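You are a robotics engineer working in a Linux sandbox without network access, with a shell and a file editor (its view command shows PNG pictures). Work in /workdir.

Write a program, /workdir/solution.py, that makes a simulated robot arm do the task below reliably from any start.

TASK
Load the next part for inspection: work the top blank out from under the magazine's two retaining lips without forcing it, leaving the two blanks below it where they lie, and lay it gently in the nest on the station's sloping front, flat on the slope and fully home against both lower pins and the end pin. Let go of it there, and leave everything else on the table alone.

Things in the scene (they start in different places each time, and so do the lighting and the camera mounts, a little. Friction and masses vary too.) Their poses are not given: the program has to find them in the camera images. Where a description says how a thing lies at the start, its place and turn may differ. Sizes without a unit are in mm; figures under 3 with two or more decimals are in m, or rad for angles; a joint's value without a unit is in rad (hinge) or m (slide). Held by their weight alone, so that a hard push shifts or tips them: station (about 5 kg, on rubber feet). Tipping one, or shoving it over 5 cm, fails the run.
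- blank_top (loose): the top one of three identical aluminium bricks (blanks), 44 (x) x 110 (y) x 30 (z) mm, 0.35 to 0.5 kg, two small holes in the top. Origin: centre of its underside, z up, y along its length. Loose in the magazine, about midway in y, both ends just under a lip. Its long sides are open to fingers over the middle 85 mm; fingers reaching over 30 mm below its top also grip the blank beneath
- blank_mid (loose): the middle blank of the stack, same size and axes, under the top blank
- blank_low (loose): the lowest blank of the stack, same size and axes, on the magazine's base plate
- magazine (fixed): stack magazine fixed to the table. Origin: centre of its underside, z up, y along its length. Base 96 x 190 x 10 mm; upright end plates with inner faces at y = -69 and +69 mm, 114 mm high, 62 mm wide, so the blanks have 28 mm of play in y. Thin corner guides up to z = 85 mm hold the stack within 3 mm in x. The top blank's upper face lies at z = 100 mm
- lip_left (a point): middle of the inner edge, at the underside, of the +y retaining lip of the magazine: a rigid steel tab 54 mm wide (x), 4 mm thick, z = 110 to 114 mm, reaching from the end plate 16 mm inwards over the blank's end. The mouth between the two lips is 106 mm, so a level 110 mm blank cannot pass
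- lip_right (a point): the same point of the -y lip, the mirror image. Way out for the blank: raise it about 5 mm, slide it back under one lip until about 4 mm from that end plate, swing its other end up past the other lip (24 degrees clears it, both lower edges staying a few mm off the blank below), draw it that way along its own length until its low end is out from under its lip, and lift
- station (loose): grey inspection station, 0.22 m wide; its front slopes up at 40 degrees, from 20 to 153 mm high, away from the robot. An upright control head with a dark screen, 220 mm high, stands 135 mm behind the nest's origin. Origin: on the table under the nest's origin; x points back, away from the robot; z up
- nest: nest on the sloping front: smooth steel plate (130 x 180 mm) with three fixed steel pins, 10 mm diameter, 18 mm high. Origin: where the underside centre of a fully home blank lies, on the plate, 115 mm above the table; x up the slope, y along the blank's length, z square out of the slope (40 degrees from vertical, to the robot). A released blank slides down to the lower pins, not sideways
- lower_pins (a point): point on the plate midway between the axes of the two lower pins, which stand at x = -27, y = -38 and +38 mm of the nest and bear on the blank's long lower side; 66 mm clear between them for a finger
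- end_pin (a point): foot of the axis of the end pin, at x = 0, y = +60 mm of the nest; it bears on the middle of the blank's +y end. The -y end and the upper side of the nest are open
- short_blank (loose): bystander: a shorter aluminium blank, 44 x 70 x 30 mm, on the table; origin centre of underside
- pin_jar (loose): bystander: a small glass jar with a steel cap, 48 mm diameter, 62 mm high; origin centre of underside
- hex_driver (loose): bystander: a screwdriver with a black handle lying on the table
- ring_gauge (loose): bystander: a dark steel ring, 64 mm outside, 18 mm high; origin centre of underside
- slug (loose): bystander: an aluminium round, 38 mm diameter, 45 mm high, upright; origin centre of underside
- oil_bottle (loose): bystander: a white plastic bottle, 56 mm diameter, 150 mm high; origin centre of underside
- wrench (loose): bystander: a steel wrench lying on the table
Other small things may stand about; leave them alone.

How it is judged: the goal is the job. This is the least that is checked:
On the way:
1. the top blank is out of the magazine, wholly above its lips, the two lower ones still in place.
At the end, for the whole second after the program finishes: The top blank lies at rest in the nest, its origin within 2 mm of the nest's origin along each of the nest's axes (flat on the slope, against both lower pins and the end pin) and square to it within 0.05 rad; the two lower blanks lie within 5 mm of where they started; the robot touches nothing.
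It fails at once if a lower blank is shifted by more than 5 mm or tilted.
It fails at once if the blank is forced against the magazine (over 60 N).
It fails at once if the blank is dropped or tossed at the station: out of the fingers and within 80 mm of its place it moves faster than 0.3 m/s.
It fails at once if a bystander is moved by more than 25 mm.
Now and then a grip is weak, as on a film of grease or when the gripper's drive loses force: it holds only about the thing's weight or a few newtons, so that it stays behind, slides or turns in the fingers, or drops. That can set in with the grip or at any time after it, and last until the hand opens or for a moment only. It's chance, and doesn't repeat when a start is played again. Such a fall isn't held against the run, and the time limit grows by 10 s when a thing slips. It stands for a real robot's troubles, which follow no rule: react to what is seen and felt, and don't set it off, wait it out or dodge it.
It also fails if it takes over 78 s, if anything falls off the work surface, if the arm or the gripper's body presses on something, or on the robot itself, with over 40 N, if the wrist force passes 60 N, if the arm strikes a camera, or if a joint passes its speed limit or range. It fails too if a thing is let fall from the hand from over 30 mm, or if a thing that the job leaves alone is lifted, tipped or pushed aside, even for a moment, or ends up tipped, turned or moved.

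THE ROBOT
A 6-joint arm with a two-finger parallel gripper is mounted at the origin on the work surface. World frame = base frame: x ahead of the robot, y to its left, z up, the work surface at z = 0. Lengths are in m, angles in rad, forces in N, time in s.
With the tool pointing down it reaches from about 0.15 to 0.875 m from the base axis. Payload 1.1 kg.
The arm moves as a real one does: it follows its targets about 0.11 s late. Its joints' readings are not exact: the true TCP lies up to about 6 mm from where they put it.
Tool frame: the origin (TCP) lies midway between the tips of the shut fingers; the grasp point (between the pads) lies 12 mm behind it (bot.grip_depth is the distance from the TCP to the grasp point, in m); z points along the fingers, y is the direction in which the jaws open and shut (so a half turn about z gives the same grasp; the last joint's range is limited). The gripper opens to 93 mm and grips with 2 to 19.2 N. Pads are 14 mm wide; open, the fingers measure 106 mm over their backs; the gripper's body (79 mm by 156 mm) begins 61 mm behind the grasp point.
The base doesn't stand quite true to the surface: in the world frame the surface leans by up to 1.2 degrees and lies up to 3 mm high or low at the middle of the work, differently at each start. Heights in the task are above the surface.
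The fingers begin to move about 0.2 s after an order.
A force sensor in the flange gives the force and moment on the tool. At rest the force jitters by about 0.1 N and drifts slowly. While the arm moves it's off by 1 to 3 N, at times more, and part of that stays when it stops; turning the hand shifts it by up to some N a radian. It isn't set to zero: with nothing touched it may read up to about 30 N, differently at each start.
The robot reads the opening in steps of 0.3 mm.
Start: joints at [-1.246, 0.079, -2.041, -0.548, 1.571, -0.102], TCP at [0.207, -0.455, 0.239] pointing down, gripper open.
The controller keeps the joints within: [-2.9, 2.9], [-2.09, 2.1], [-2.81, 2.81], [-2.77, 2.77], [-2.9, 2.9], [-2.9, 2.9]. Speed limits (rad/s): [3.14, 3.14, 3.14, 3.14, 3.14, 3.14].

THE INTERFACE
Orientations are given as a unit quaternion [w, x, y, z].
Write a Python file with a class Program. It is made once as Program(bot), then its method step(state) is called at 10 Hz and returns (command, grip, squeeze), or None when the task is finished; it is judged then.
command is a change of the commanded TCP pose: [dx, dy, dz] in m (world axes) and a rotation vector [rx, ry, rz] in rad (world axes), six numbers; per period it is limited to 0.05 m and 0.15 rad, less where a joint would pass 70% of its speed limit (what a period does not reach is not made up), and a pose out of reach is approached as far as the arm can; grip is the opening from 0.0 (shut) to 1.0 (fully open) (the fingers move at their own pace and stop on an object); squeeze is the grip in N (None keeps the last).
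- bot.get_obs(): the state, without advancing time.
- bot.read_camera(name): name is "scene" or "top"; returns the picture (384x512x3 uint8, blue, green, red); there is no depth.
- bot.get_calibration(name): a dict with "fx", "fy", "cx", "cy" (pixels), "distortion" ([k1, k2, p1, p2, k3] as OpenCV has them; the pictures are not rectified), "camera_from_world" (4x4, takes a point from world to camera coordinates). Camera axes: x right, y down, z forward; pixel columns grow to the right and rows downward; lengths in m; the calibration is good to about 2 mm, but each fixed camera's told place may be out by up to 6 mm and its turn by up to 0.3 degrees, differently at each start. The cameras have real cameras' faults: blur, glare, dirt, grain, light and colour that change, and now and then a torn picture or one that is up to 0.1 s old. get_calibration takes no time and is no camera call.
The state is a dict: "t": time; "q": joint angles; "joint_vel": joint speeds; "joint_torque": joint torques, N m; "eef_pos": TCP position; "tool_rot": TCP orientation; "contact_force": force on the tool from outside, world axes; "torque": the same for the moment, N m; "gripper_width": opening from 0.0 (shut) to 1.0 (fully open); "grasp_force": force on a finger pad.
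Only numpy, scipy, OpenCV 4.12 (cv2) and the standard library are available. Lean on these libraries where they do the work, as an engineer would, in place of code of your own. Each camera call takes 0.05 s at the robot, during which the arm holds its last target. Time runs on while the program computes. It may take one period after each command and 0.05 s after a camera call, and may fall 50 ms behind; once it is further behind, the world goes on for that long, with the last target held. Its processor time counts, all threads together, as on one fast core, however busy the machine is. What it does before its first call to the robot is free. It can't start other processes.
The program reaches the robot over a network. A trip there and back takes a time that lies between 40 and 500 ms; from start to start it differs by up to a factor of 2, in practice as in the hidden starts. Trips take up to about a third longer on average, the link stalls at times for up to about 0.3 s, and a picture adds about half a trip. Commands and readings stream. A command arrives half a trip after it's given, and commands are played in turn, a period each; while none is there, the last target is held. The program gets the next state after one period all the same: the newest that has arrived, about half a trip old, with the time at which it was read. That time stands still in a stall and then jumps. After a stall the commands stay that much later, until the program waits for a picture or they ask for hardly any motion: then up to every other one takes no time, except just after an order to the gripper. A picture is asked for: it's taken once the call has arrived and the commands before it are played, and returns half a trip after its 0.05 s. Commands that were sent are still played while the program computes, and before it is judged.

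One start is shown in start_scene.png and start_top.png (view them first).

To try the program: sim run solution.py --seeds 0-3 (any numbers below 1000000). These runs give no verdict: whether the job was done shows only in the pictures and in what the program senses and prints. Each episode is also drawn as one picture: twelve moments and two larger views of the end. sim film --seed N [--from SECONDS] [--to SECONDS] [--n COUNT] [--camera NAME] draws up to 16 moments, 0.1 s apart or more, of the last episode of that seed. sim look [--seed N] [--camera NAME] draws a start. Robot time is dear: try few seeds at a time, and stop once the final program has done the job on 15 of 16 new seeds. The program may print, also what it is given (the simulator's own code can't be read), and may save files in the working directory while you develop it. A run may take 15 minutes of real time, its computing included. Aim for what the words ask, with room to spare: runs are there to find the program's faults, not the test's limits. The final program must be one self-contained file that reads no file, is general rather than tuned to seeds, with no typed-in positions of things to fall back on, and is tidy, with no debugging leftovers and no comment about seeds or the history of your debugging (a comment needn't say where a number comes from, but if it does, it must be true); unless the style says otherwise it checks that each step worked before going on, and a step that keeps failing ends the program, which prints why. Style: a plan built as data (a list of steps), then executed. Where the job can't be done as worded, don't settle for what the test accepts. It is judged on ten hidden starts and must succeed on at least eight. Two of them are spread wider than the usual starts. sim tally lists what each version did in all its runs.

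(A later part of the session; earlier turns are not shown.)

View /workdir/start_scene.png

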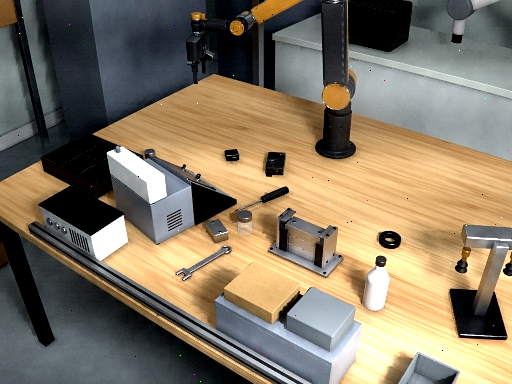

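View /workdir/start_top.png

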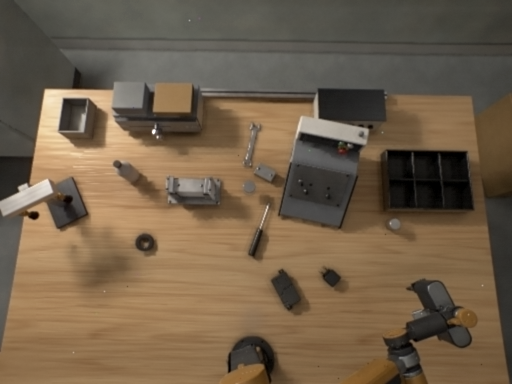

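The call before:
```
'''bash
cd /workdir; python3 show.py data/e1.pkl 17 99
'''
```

```text
17.03 ytouch   [ 666.7 -170.3   98.8] [-0.4  1.7  0.8] [-2  0  0] F [-0.5 -0.3  0.4] M [-16  -3  18] w 0.6 g 0.0
17.13 ytouch   [ 666.9 -171.1   98.8] [-0.4  1.7  0.8] [-2  0  0] F [-1.2  0.4  0.4] M [-20 -14   7] w 0.6 g 0.0
17.23 ytouch   [ 667.1 -171.9   98.8] [-0.4  1.7  0.8] [-2  0  0] F [-0.6  0.4  0.4] M [-15  -3   1] w 0.6 g 0.0
17.33 ytouch   [ 667.4 -172.7   98.8] [-0.4  1.6  0.8] [-2  0  0] F [-1.0  0.2 -0.5] M [-13  -8  11] w 0.6 g 0.0
17.43 ytouch   [ 667.6 -173.4   98.8] [-0.4  1.6  0.8] [-2  0  0] F [-0.6  0.2  0.1] M [-8 -3  7] w 0.6 g 0.0
17.53 ytouch   [ 667.8 -174.2   98.8] [-0.4  1.6  0.8] [-2  0  0] F [-0.1  0.2 -0.1] M [ -9 -14  21] w 0.6 g 0.0
17.63 ytouch   [ 668.0 -175.0   98.8] [-0.4  1.6  0.8] [-2  0  0] F [-0.5  0.4 -0.1] M [-1 -7 13] w 0.6 g 0.0
17.73 ytouch   [ 668.2 -175.7   98.8] [-0.4  1.6  0.8] [-2  0  0] F [-0.4  0.7 -0.1] M [ -9 -17  11] w 0.6 g 0.0
17.83 ytouch   [ 668.4 -176.5   98.8] [-0.4  1.6  0.8] [-2  0  0] F [-0.6  1.1  0.3] M [-12 -16  26] w 0.6 g 0.0
17.93 ytouch   [ 668.6 -177.3   98.8] [-0.4  1.6  0.8] [-2  0  0] F [-0.6  1.2  0.2] M [-17  -4   8] w 0.6 g 0.0
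18.03 ytouch   [ 668.9 -178.1   98.8] [-0.4  1.6  0.8] [-2  0  0] F [-0.8  0.5  0.2] M [-16 -20   1] w 0.6 g 0.0
18.13 ytouch   [ 669.1 -178.8   98.8] [-0.4  1.6  0.8] [-2  0  0] F [-0.6  0.3  0.2] M [ -8 -17  18] w 0.6 g 0.0
18.23 ytouch   [ 669.3 -179.6   98.8] [-0.4  1.6  0.8] [-2  0  0] F [-0.7 -0.3  0.5] M [-20  -7  18] w 0.6 g 0.0
18.33 ytouch   [ 669.5 -180.4   98.8] [-0.4  1.6  0.8] [-2  0  0] F [-0.2 -0.4  0.1] M [-22 -10  21] w 0.6 g 0.0
18.43 ytouch   [ 669.7 -181.1   98.8] [-0.4  1.6  0.8] [-2  0  0] F [-0.9 -0.3  0.1] M [-10  -4  11] w 0.6 g 0.0
18.53 ytouch   [ 669.9 -181.9   98.8] [-0.4  1.6  0.8] [-2  0  0] F [-0.8  0.0  0.7] M [-16  -4  15] w 0.6 g 0.0
18.63 ytouch   [ 670.1 -182.7   98.8] [-0.4  1.6  0.8] [-2  0  0] F [-0.3  0.2  0.0] M [-12 -17   3] w 0.6 g 0.0
18.73 ytouch   [ 670.4 -183.4   98.8] [-0.4  1.6  0.8] [-2  0  0] F [-0.2 -0.8 -0.1] M [-20 -10  19] w 0.6 g 0.0
18.83 ytouch   [ 670.6 -184.2   98.8] [-0.4  1.6  0.8] [-2  0  0] F [-0.8  0.1  0.1] M [-22  -8  24] w 0.6 g 0.0
18.93 ytouch   [ 670.8 -185.0   98.8] [-0.4  1.6  0.8] [-2  0  0] F [-0.4 -0.7  0.6] M [-16 -13  20] w 0.6 g 0.0
19.03 ytouch   [ 671.0 -185.8   98.8] [-0.4  1.6  0.8] [-2  0  0] F [-0.7 -0.9  0.3] M [ -8 -21  15] w 0.6 g 0.0
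19.13 ytouch   [ 671.2 -186.5   98.8] [-0.4  1.6  0.8] [-2  0  0] F [-0.3 -0.7  0.0] M [-22  -2  24] w 0.6 g 0.0
19.23 ytouch   [ 671.4 -187.3   98.8] [-0.4  1.6  0.8] [-2  0  0] F [-0.0 -0.7 -0.1] M [-16  -8  28] w 0.6 g 0.0
19.33 ytouch   [ 671.6 -188.1   98.8] [-0.4  1.6  0.8] [-2  0  0] F [-0.3 -0.4  0.1] M [-15  -9  29] w 0.6 g 0.0
19.43 ytouch   [ 671.9 -188.8   98.8] [-0.4  1.6  0.8] [-2  0  0] F [-0.1 -0.2 -0.1] M [-18 -19  25] w 0.6 g 0.0
19.53 ytouch   [ 672.1 -189.6   98.8] [-0.4  1.6  0.8] [-2  0  0] F [ 0.0 -0.7 -0.2] M [-8 -5 27] w 0.6 g 0.0
19.63 ytouch   [ 672.3 -190.4   98.8] [-0.4  1.6  0.8] [-2  0  0] F [-0.6 -0.3 -0.3] M [-5 -8 27] w 0.6 g 0.0
19.73 ytouch   [ 672.5 -191.2   98.8] [-0.4  1.6  0.8] [-2  0  0] F [-1.0 -0.4 -0.0] M [-2 -2 11] w 0.6 g 0.0
19.83 ytouch   [ 672.6 -191.2   98.7] [-0.6  2.4  0.7] [-1  0  0] F [-4.2  2.4  2.0] M [468 592   0] w 0.6 g 1.8
19.93 ytouch   [ 672.6 -191.2   98.7] [-0.5  2.3  0.7] [0 1 1] F [-7.4  4.5  4.8] M [ 849 1139  -17] w 0.6 g 3.3
20.03 ytouch   [ 672.7 -191.2   98.7] [-0.5  2.3  0.7] [1 1 2] F [-10.2   6.4   6.7] M [1141 1599  -44] w 0.6 g 4.5
20.13 ytouch   [ 672.7 -191.2   98.7] [-0.5  2.3  0.7] [2 2 2] F [-11.8   7.3   7.6] M [1334 1877  -41] w 0.6 g 5.3
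20.23 ytouch   [ 672.7 -191.2   98.7] [-0.5  2.3  0.7] [2 2 2] F [-11.6   7.8   7.2] M [1324 1892  -51] w 0.6 g 5.2
20.33 ytouch   [ 672.7 -191.2   98.7] [-0.5  2.3  0.7] [2 2 2] F [-11.7   7.6   7.2] M [1329 1878  -37] w 0.6 g 5.2
20.43 ytouch   [ 672.7 -191.2   98.7] [-0.5  2.3  0.7] [2 2 2] F [-11.9   7.5   7.2] M [1311 1875  -35] w 0.6 g 5.2
20.53 ytouch   [ 672.7 -191.2   98.7] [-0.5  2.3  0.7] [2 2 2] F [-11.8   7.3   7.2] M [1323 1875  -34] w 0.6 g 5.2
20.63 ytouch   [ 672.7 -191.2   98.7] [-0.5  2.3  0.7] [2 2 2] F [-11.6   7.5   7.4] M [1329 1890  -59] w 0.6 g 5.2
20.73 back     [ 672.7 -191.2   98.7] [-0.1  0.9  0.7] [2 2 2] F [-11.7   7.3   7.6] M [1329 1875  -49] w 0.6 g 5.2
20.83 back     [ 672.7 -191.2   98.7] [ 1.0 -3.2  0.7] [2 2 2] F [-11.7   7.1   7.4] M [1322 1878  -53] w 0.6 g 5.2
20.93 back     [ 672.7 -191.2   98.7] [ 2.8 -9.5  0.7] [2 2 2] F [-11.5   7.3   7.3] M [1330 1880  -39] w 0.6 g 5.2
21.03 back     [ 672.8 -191.2   98.6] [  5.1 -17.4   0.6] [1 1 1] F [-5.4  3.3  3.0] M [609 758 -18] w 0.6 g 2.4
21.13 back     [ 671.9 -189.6   97.8] [  6.7 -24.7  -0.2] [-2  0 -1] F [-0.6 -0.4 -0.6] M [-39  -5  25] w 0.6 g 0.0
21.23 back     [ 669.7 -183.3   97.4] [  7.0 -27.3  -0.6] [-2  1 -2] F [-1.3 -0.2 -0.4] M [-32 -14  14] w 0.6 g 0.0
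21.33 back     [ 667.6 -174.8   98.0] [  7.2 -26.8   0.0] [-2  1 -1] F [-0.4 -0.1  0.0] M [-18 -12  13] w 0.6 g 0.0
21.43 back     [ 665.3 -165.5   98.5] [  6.6 -23.8   0.5] [-2  0  0] F [-0.2 -0.5  0.3] M [-14  -3  19] w 0.6 g 0.0
21.53 back     [ 662.9 -156.4   98.8] [  5.4 -18.8   0.8] [-2  0  0] F [-0.7  0.2  0.7] M [-17  -7  35] w 0.6 g 0.0
21.63 back     [ 660.8 -148.4   98.9] [  3.6 -12.3   0.9] [-2  0  0] F [-0.3 -0.6  0.1] M [-13  -3  14] w 0.6 g 0.0
21.73 back     [ 659.0 -142.2   98.9] [ 1.9 -6.1  0.9] [-2  0  1] F [-0.1 -0.7  1.0] M [  8 -13  21] w 0.6 g 0.0
21.83 back     [ 658.0 -138.4   98.9] [ 0.8 -2.2  0.9] [-2  0  1] F [-0.2  0.4  1.0] M [ -2 -15  17] w 0.6 g 0.0
21.93 back     [ 657.5 -136.9   98.9] [ 0.4 -0.8  0.9] [-2  0  0] F [-0.9 -0.1 -0.0] M [-10  -5  13] w 0.6 g 0.0
22.03 back     [ 657.4 -136.9   98.8] [ 0.3 -0.7  0.8] [-2  0  0] F [-0.8 -0.1 -0.4] M [-8  0 13] w 0.9 g 0.0
22.13 back     [ 657.4 -136.9   98.8] [ 0.2 -0.7  0.8] [-2  0  0] F [-0.6 -0.1 -0.2] M [-8 -4  3] w 21.0 g 0.0
22.23 back     [ 657.4 -136.9   98.8] [ 0.2 -0.7  0.8] [-2  0  0] F [-0.5 -0.5 -0.1] M [-19  -6   8] w 49.6 g 0.0
22.33 back     [ 657.4 -136.8   98.8] [ 0.2 -0.7  0.8] [-2  0  0] F [-0.9 -0.4  0.2] M [ -9 -10  18] w 79.1 g 0.0
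22.43 back     [ 657.4 -136.8   98.8] [ 0.2 -0.7  0.8] [-2  0  0] F [-0.7 -0.6  0.0] M [-14 -11   9] w 91.3 g 0.0
22.53 back     [ 657.4 -136.8   98.8] [ 0.2 -0.7  0.8] [-2  0  0] F [-0.8 -0.2  0.1] M [-21 -12  12] w 92.7 g 0.0
22.63 back     [ 657.3 -136.8   98.8] [ 0.2 -0.7  0.8] [-2  0  0] F [-0.8 -0.6  0.0] M [-16 -21  10] w 93.0 g 0.0
22.73 back     [ 657.3 -136.8   98.8] [ 0.2 -0.7  0.8] [-2  0  0] F [-0.9 -0.7 -0.2] M [-24  -2   7] w 93.0 g 0.0
22.83 back     [ 657.3 -136.8   98.8] [ 0.2 -0.7  0.8] [-2  0  0] F [-0.7 -0.5  0.0] M [-16  -9  17] w 93.0 g 0.0
22.93 back     [ 657.3 -136.8   98.8] [ 0.2 -0.7  0.8] [-2  0  0] F [-0.5 -0.4 -0.0] M [-9 -5 11] w 93.0 g 0.0
23.03 back     [ 657.3 -136.8   98.8] [ 0.2 -0.7  0.8] [-2  0  0] F [-0.8 -0.5 -0.2] M [-30 -13   7] w 93.0 g 0.0
23.13 back     [ 657.3 -136.8   98.8] [ 0.2 -0.7  0.8] [-2  0  0] F [-0.7 -0.4  0.3] M [ -8 -10  16] w 93.0 g 0.0
23.23 down     [ 657.3 -136.8   98.8] [ 0.2 -0.7  1.4] [-2  0  0] F [-0.6 -0.4  0.3] M [-20 -13   9] w 93.0 g 0.0
23.33 down     [ 657.3 -136.8   98.8] [ 0.2 -0.7  3.3] [-2  0  0] F [-0.8 -0.3  0.5] M [-18 -12  12] w 93.0 g 0.0
23.43 down     [ 657.4 -136.9   98.8] [ 0.2 -0.7  6.2] [-2 -1  0] F [-0.9 -0.1  0.2] M [-12 -12  27] w 93.0 g 0.0
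23.53 down     [ 657.6 -136.9   98.9] [ 0.4 -0.8 10.1] [-3 -2  0] F [-0.7 -0.2  0.1] M [-13  -3  16] w 93.0 g 0.0
23.63 down     [ 657.9 -137.0   98.1] [ 0.7 -0.8 13.3] [-3 -4  0] F [-0.9 -0.4  0.2] M [ -7 -14  24] w 93.0 g 0.0
23.73 down     [ 657.7 -136.9   94.5] [ 0.5 -0.8 13.9] [-3 -3  0] F [-1.0 -0.2 -0.3] M [-17  -7  16] w 93.0 g 0.0
23.83 down     [ 657.5 -136.9   90.1] [ 0.3 -0.7 13.2] [-3 -1  0] F [ 0.3 -1.0  0.6] M [-27 -10  21] w 93.0 g 0.0
23.93 down     [ 657.4 -136.8   85.6] [ 0.2 -0.7 11.6] [-2 -1  0] F [-0.1 -0.1 -0.2] M [-9 -4 21] w 93.0 g 0.0
24.03 down     [ 657.3 -136.8   81.4] [ 0.2 -0.7  9.2] [-2  0  0] F [ 0.2  0.0 -0.1] M [-14  -3  18] w 93.0 g 0.0
24.13 down     [ 657.3 -136.8   77.6] [ 0.1 -0.6  6.2] [-2  0  0] F [-1.1  0.0  0.7] M [-16  -1   9] w 93.0 g 0.0
24.23 down     [ 657.3 -136.6   74.8] [ 0.2 -0.5  3.3] [-2  0  0] F [-0.7  0.2  0.5] M [-15 -13  20] w 93.0 g 0.0
24.33 down     [ 657.3 -136.6   73.0] [ 0.2 -0.5  1.5] [-2  0  0] F [-0.5 -0.3  0.4] M [-18 -12   9] w 93.0 g 0.0
24.43 down     [ 657.4 -136.6   72.3] [ 0.2 -0.5  0.9] [-2  0  0] F [-0.8  0.2  0.0] M [-17  -1  10] w 93.0 g 0.0
24.53 down     [ 657.4 -136.7   72.3] [ 0.3 -0.5  0.9] [-2  0  0] F [-0.9  0.3  0.2] M [-12  -6   9] w 93.0 g 0.0
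24.63 down     [ 657.4 -136.7   72.3] [ 0.3 -0.5  0.9] [-2  0  0] F [-0.5  0.4  0.4] M [-17  -8  14] w 93.0 g 0.0
24.73 grip     [ 657.4 -136.7   72.3] [ 0.3 -0.5  0.9] [-2  0  0] F [-0.4  0.5  0.1] M [-7 -9 10] w 93.0 g 0.0
24.83 grip     [ 657.4 -136.6   72.3] [ 0.3 -0.5  0.9] [-2 -1  0] F [-0.8  0.4  0.2] M [-10 -18  20] w 93.0 g 0.0
24.93 grip     [ 657.4 -136.6   72.3] [ 0.3 -0.5  0.9] [-2 -1  0] F [-0.8  0.5  0.1] M [-12 -13   4] w 93.0 g 0.0
25.03 grip     [ 657.4 -136.6   72.3] [ 0.3 -0.5  0.9] [-2 -1  0] F [-0.5  0.4  0.1] M [-10  -5  15] w 92.5 g 0.0
25.13 grip     [ 657.4 -136.6   72.3] [ 0.3 -0.5  0.9] [-2 -1  0] F [-1.0  0.6  0.2] M [-14 -10   5] w 72.3 g 0.0
25.23 grip     [ 657.4 -136.7   72.3] [ 0.2 -0.5  0.8] [-2  0  0] F [-2.8  0.6  2.1] M [ 40 475 -11] w 44.2 g 5.0
25.33 grip     [ 657.4 -136.7   72.3] [ 0.3 -0.5  0.9] [-2  0  0] F [-0.5  0.1  0.6] M [-55  88  18] w 44.2 g 5.0
25.43 grip     [ 657.4 -136.7   72.3] [ 0.3 -0.5  0.9] [-2  0  0] F [-0.5  0.2  0.8] M [-54  90  -6] w 44.2 g 5.0
25.53 grip     [ 657.4 -136.7   72.3] [ 0.3 -0.5  0.9] [-2  0  0] F [-0.3  0.2  0.3] M [-48 107  -4] w 44.2 g 5.0
25.63 grip     [ 657.4 -136.7   72.3] [ 0.3 -0.5  0.9] [-2  0  0] F [-0.8  0.1  0.8] M [-63  88   3] w 44.2 g 5.0
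25.73 grip     [ 657.4 -136.7   72.3] [ 0.3 -0.5  0.9] [-2  0  0] F [-0.5  0.1  0.5] M [-53  86  10] w 44.2 g 5.0
25.83 grip     [ 657.4 -136.7   72.3] [ 0.3 -0.5  0.9] [-2  0  0] F [-0.8 -0.2  0.7] M [-47  80   8] w 44.2 g 5.0
25.93 grip     [ 657.4 -136.7   72.3] [ 0.3 -0.5  0.9] [-2  0  0] F [-0.9  0.4  0.8] M [-57  90  11] w 44.2 g 5.0
26.03 grip     [ 657.4 -136.7   72.3] [ 0.3 -0.5  0.9] [-2  0  0] F [-1.0  0.2  0.8] M [-56  78   9] w 44.2 g 5.0
26.13 grip     [ 657.4 -136.7   72.3] [ 0.3 -0.5  0.9] [-2  0  0] F [-0.9  0.2  0.2] M [-52  90   4] w 44.2 g 5.0
26.23 grip     [ 657.4 -136.7   72.3] [ 0.3 -0.5  0.9] [-2  0  0] F [-0.4 -0.3  0.5] M [-40  86   6] w 44.2 g 5.0
26.33 grip     [ 657.4 -136.7   72.3] [ 0.3 -0.5  0.9] [-2  0  0] F [-0.5  0.1  0.6] M [-51  82  16] w 44.2 g 5.0
26.43 grip     [ 657.4 -136.7   72.3] [ 0.3 -0.5  0.9] [-2  0  0] F [-0.7 -0.1  0.3] M [-61  92   1] w 44.2 g 5.0
26.53 grip     [ 657.4 -136.7   72.3] [ 0.3 -0.5  0.9] [-2  0  0] F [-1.1 -0.1  0.3] M [-58  90   9] w 44.2 g 5.0
26.63 grip     [ 657.4 -136.7   72.3] [ 0.3 -0.5  0.9] [-2  0  0] F [-1.0  0.3  0.5] M [-59  73   0] w 44.2 g 5.0
26.73 firm     [ 657.4 -136.7   72.3] [ 0.3 -0.5  0.9] [-2  0  0] F [-0.8  0.1  0.5] M [-54  88   8] w 44.2 g 5.0
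26.83 firm     [ 657.4 -136.7   72.3] [ 0.2 -0.5  0.9] [-2  0  0] F [-1.5  0.3  1.0] M [-52 241   0] w 44.0 g 19.2
26.93 firm     [ 657.4 -136.7   72.3] [ 0.2 -0.5  0.9] [-2  0  0] F [-1.4  0.1  1.3] M [-37 256  -2] w 44.0 g 19.2
27.03 firm     [ 657.4 -136.7   72.3] [ 0.2 -0.5  0.9] [-2  0  0] F [-1.4  0.4  1.2] M [-34 246   3] w 44.0 g 19.2
27.13 firm     [ 657.4 -136.7   72.3] [ 0.2 -0.5  0.9] [-2  0  0] F [-1.2  0.2  1.3] M [-38 247  -4] w 44.0 g 19.2
27.23 firm     [ 657.4 -136.7   72.3] [ 0.2 -0.5  0.9] [-2  0  0] F [-1.0 -0.1  1.2] M [-43 265 -12] w 44.0 g 19.2
27.33 lift     [ 657.4 -136.7   72.3] [ 0.2 -0.5  0.7] [-2  0  0] F [-1.4  0.1  1.2] M [-47 243   2] w 44.0 g 19.2
27.43 lift     [ 657.4 -136.7   72.3] [ 0.2 -0.5  0.4] [-2  0  0] F [-1.4  0.1  1.2] M [-45 253  -8] w 44.0 g 19.2
27.53 lift     [ 657.4 -136.7   72.3] [ 0.2 -0.5 -0.2] [-2  0  0] F [-1.5  0.7  1.0] M [-38 252  -1] w 44.0 g 19.2
27.63 lift     [ 657.4 -136.7   72.3] [ 0.2 -0.5 -0.9] [-2  0  0] F [-1.4  0.5  1.3] M [-35 250 -13] w 44.0 g 19.2
27.73 lift     [ 657.4 -136.7   72.3] [ 0.2 -0.5 -1.6] [-2  0  0] F [-1.1  0.0  0.9] M [-64 172  -1] w 44.0 g 19.2
27.83 lift     [ 657.4 -136.7   72.3] [ 0.2 -0.5 -2.4] [-2  0  0] F [ 1.0 -0.1  1.5] M [-137 -129   30] w 44.0 g 19.2
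27.93 lift     [ 656.9 -136.5   72.4] [-0.3 -0.3 -3.1] [-2  2  0] F [ 0.3  0.4 -1.6] M [ -46 -132   22] w 44.0 g 19.1
28.03 lift     [ 656.3 -136.3   72.5] [-0.9 -0.1 -3.5] [-1  4  0] F [ 0.1  0.1 -3.4] M [-33 -52  20] w 44.0 g 19.1
28.13 lift     [ 656.1 -136.2   73.2] [-1.1 -0.1 -3.2] [-1  4  0] F [ 0.3  0.1 -4.4] M [41 17 28] w 44.0 g 19.1
28.23 lift     [ 656.2 -136.3   74.3] [-0.9 -0.1 -2.2] [-1  4  0] F [ 0.4 -0.2 -5.1] M [62 20 35] w 44.0 g 19.1
28.33 lift     [ 656.3 -136.3   75.3] [-0.8 -0.1 -1.2] [-1  3  0] F [ 0.5 -0.8 -5.0] M [45 17 23] w 44.0 g 19.1
28.43 lift     [ 656.4 -136.3   76.0] [-0.8 -0.2 -0.5] [-1  2  0] F [-0.5 -0.9 -5.0] M [34 13 18] w 44.0 g 19.1
28.53 lift     [ 656.5 -136.3   76.3] [-0.6 -0.2 -0.2] [-1  2  0] F [-0.4 -0.6 -4.5] M [45 30 19] w 44.0 g 19.1
28.63 lift     [ 656.9 -136.5   76.7] [-0.3 -0.3  0.2] [-2  1  0] F [-0.4 -0.5 -4.8] M [44 10 27] w 44.0 g 19.1
28.73 lift     [ 657.1 -136.5   76.9] [-0.1 -0.4  0.5] [-2  0  0] F [-0.5 -0.3 -5.1] M [53 27 13] w 44.0 g 19.1
28.83 lift     [ 657.2 -136.5   77.1] [ 0.0 -0.4  0.6] [-2  0  0] F [-0.2 -0.2 -5.2] M [46 21 20] w 44.0 g 19.1
28.93 lift     [ 657.3 -136.6   77.1] [ 0.1 -0.4  0.7] [-2  0  0] F [ 0.0 -0.2 -5.0] M [42 25 27] w 44.0 g 19.1
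29.03 lift     [ 657.3 -136.6   77.2] [ 0.1 -0.4  0.7] [-2  0  0] F [-0.1 -0.0 -4.5] M [57 29 21] w 44.0 g 19.1
29.13 x+       [ 657.3 -136.6   77.2] [-0.3 -0.6  0.7] [-2  0  0] F [-0.2 -0.1 -5.0] M [49 23 24] w 44.0 g 19.1
29.23 x+       [ 657.3 -136.6   77.2] [-0.8 -0.7  0.7] [-2  0  0] F [ 0.2 -0.4 -5.1] M [57 17 25] w 44.0 g 19.1
29.33 x+       [ 657.4 -136.7   77.3] [-1.2 -1.0  0.9] [-2  0  0] F [-0.4 -0.6 -5.2] M [50 27  9] w 44.0 g 19.1
29.43 x+       [ 658.1 -136.9   77.9] [-1.0 -1.3  1.4] [-2 -2  0] F [-0.1  0.1 -5.0] M [40 24 29] w 44.0 g 19.1
29.53 x+       [ 658.6 -137.1   78.4] [-1.0 -1.6  2.0] [-3 -2 -1] F [ 0.2 -0.0 -4.6] M [33 37 30] w 44.0 g 19.1
29.63 x+       [ 659.1 -137.3   78.9] [-0.9 -1.9  2.4] [-3 -3 -1] F [ 0.2 -0.4 -4.3] M [36 24 20] w 44.0 g 19.1
29.73 x+       [ 659.4 -137.3   78.5] [-1.1 -2.1  2.0] [-3 -2 -1] F [-0.6 -0.1 -4.7] M [13 27 18] w 44.0 g 19.1
29.83 x+       [ 659.8 -136.9   77.9] [-1.2 -1.8  1.4] [-3 -1 -1] F [-0.7 -0.2 -4.7] M [31 28 14] w 44.0 g 19.1
29.93 x+       [ 660.2 -136.4   77.6] [-1.3 -1.5  1.1] [-3 -1 -1] F [-1.2 -0.5 -4.7] M [ 32 150 -27] w 44.0 g 19.1
30.03 x+       [ 660.3 -136.3   77.1] [-1.6 -1.5  0.7] [-3  1 -1] F [-2.5 -0.5 -4.3] M [ -41  346 -103] w 44.0 g 19.1
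30.13 x+       [ 660.5 -136.2   76.8] [-2.0 -1.5  0.3] [-3  2 -1] F [-4.1 -0.7 -4.2] M [ -69  617 -195] w 44.0 g 19.1
30.23 x+       [ 660.6 -136.2   76.4] [-1.9 -1.5 -0.0] [-3  3 -2] F [-6.1 -0.6 -3.7] M [-143  975 -263] w 44.0 g 19.1
30.33 x+       [ 660.6 -136.3   76.2] [-1.8 -1.6 -0.3] [-4  4 -2] F [-8.2 -1.1 -3.1] M [-199 1288 -265] w 44.0 g 19.1
30.43 x+       [ 660.7 -136.4   75.9] [-1.8 -1.7 -0.6] [-4  5 -2] F [-8.0 -1.3 -2.9] M [-256 1427 -242] w 44.0 g 19.1
30.53 x+       [ 660.7 -136.4   75.9] [-1.8 -1.8 -0.6] [-4  5 -2] F [-8.5 -0.7 -3.0] M [-249 1441 -220] w 44.0 g 19.1
30.63 x+       [ 660.7 -136.4   75.9] [-1.8 -1.8 -0.6] [-4  5 -2] F [-7.9 -1.1 -2.8] M [-255 1443 -235] w 44.0 g 19.1
30.73 x+       [ 660.7 -136.4   75.9] [-1.8 -1.8 -0.6] [-4  5 -2] F [-8.4 -0.8 -2.9] M [-254 1441 -227] w 44.0 g 19.1
30.83 x+       [ 660.7 -136.4   75.9] [-1.8 -1.8 -0.6] [-4  5 -2] F [-8.2 -0.9 -2.8] M [-268 1448 -240] w 44.0 g 19.1
30.93 x+       [ 660.7 -136.4   75.9] [-1.8 -1.8 -0.6] [-4  5 -2] F [-8.2 -0.7 -2.7] M [-250 1438 -225] w 44.0 g 19.1
31.03 x-       [ 660.7 -136.4   75.9] [-1.3 -1.6 -0.6] [-4  5 -2] F [-8.3 -0.9 -2.9] M [-255 1444 -228] w 44.0 g 19.1
31.13 x-       [ 660.7 -136.4   75.9] [-0.8 -1.5 -0.6] [-4  5 -2] F [-8.3 -0.6 -2.7] M [-263 1448 -231] w 44.0 g 19.1
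31.23 x-       [ 660.7 -136.4   75.9] [-0.3 -1.4 -0.6] [-4  5 -2] F [-8.6 -0.9 -3.1] M [-251 1428 -238] w 44.0 g 19.1
31.33 x-       [ 660.7 -136.4   75.9] [ 0.2 -1.2 -0.6] [-4  5 -2] F [-8.2 -0.6 -3.4] M [-247 1442 -236] w 44.0 g 19.1
31.43 x-       [ 660.7 -136.4   75.9] [ 0.6 -1.1 -0.6] [-4  5 -2] F [-7.5 -1.2 -2.6] M [-297 1295 -237] w 44.0 g 19.1
31.53 x-       [ 660.6 -136.4   75.8] [ 1.1 -0.9 -0.7] [-4  4 -2] F [-5.6 -1.6 -3.6] M [-363  937 -245] w 44.0 g 19.1
31.63 x-       [ 660.6 -136.3   75.6] [ 1.5 -0.7 -0.8] [-4  3 -1] F [-4.0 -1.2 -3.9] M [-312  652 -249] w 44.0 g 19.1
31.73 x-       [ 660.3 -135.9   75.9] [ 1.7 -0.1 -0.6] [-3  2  0] F [-4.2 -1.2 -4.2] M [-214  550 -212] w 44.0 g 19.1
31.83 x-       [ 660.0 -135.5   76.5] [1.9 0.3 0.0] [-2  1  1] F [-3.1 -0.4 -4.5] M [-127  454 -153] w 44.0 g 19.1
31.93 x-       [ 659.8 -135.3   77.1] [2.2 0.7 0.6] [-2 -1  2] F [-2.0 -0.2 -4.9] M [-51 300 -78] w 44.0 g 19.1
32.03 x-       [ 659.6 -135.3   77.6] [2.5 0.8 1.2] [-1 -2  2] F [-0.9  0.1 -4.6] M [52 48  9] w 44.0 g 19.1
32.13 x-       [ 659.2 -135.6   77.9] [2.6 0.7 1.4] [-2 -3  2] F [-0.7 -0.2 -4.5] M [55 32 10] w 44.0 g 19.1
32.23 x-       [ 658.4 -136.0   77.7] [2.2 0.4 1.2] [-1 -2  1] F [-0.8 -0.4 -4.1] M [30 19 18] w 44.0 g 19.1
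32.33 x-       [ 657.7 -136.4   77.5] [2.0 0.2 1.0] [-2 -1  1] F [-0.4 -0.1 -4.3] M [40 32 19] w 44.0 g 19.1
32.43 x-       [ 657.1 -136.7   77.4] [ 1.8 -0.0  0.9] [-2 -1  0] F [-0.9  0.6 -4.3] M [37 29 12] w 44.0 g 19.1
32.53 x-       [ 656.5 -136.9   77.4] [ 1.8 -0.1  0.9] [-2 -1  0] F [-1.0  0.0 -4.3] M [44 29  3] w 44.0 g 19.1
32.63 x-       [ 656.0 -137.1   77.3] [ 1.7 -0.2  0.9] [-2 -1  0] F [-0.9 -0.3 -4.2] M [41 25 17] w 44.0 g 19.1
32.73 x-       [ 655.5 -137.3   77.3] [ 1.7 -0.2  0.8] [-2 -1  0] F [-1.0 -0.6 -4.0] M [33 24  5] w 44.0 g 19.1
32.83 x-       [ 655.0 -137.4   77.3] [ 1.7 -0.2  0.8] [-2 -1  0] F [-0.2  0.3 -4.5] M [  72 -108  -35] w 44.0 g 19.1
32.93 x-       [ 654.9 -137.5   77.7] [ 2.1 -0.1  1.2] [-2 -2  0] F [ 1.4  0.5 -4.3] M [ 137 -358  -64] w 44.0 g 19.1
33.03 x-       [ 654.8 -137.4   78.0] [2.5 0.1 1.5] [-2 -3  0] F [ 3.1  0.4 -5.0] M [ 163 -677 -141] w 44.0 g 19.1
33.13 x-       [ 654.7 -137.4   78.2] [2.4 0.1 1.8] [-2 -4  0] F [ 5.1  0.5 -5.5] M [  208 -1074  -207] w 44.0 g 19.1
33.23 x-       [ 654.6 -137.4   78.5] [2.3 0.1 2.0] [-1 -5  0] F [ 6.2  1.1 -5.6] M [  249 -1327  -252] w 44.0 g 19.1
33.33 x-       [ 654.6 -137.3   78.8] [2.3 0.2 2.3] [-1 -6  0] F [ 6.7  1.4 -5.2] M [  319 -1392  -258] w 44.0 g 19.1
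33.43 x-       [ 654.6 -137.3   78.9] [2.3 0.2 2.4] [-1 -6  0] F [ 6.8  1.3 -5.3] M [  325 -1405  -265] w 44.0 g 19.1
33.53 x-       [ 654.6 -137.3   78.9] [2.3 0.2 2.4] [-1 -6  0] F [ 6.7  1.6 -5.8] M [  331 -1428  -273] w 44.0 g 19.1
33.63 x-       [ 654.6 -137.3   78.9] [2.3 0.2 2.4] [-1 -6  0] F [ 6.9  0.9 -5.4] M [  324 -1420  -279] w 44.0 g 19.1
33.73 x-       [ 654.6 -137.3   78.9] [2.3 0.2 2.4] [-1 -6  0] F [ 6.7  1.3 -5.5] M [  318 -1419  -276] w 44.0 g 19.1
33.83 x-       [ 654.6 -137.3   78.9] [2.3 0.2 2.4] [-1 -6  0] F [ 6.9  1.4 -5.7] M [  331 -1411  -282] w 44.0 g 19.1
```

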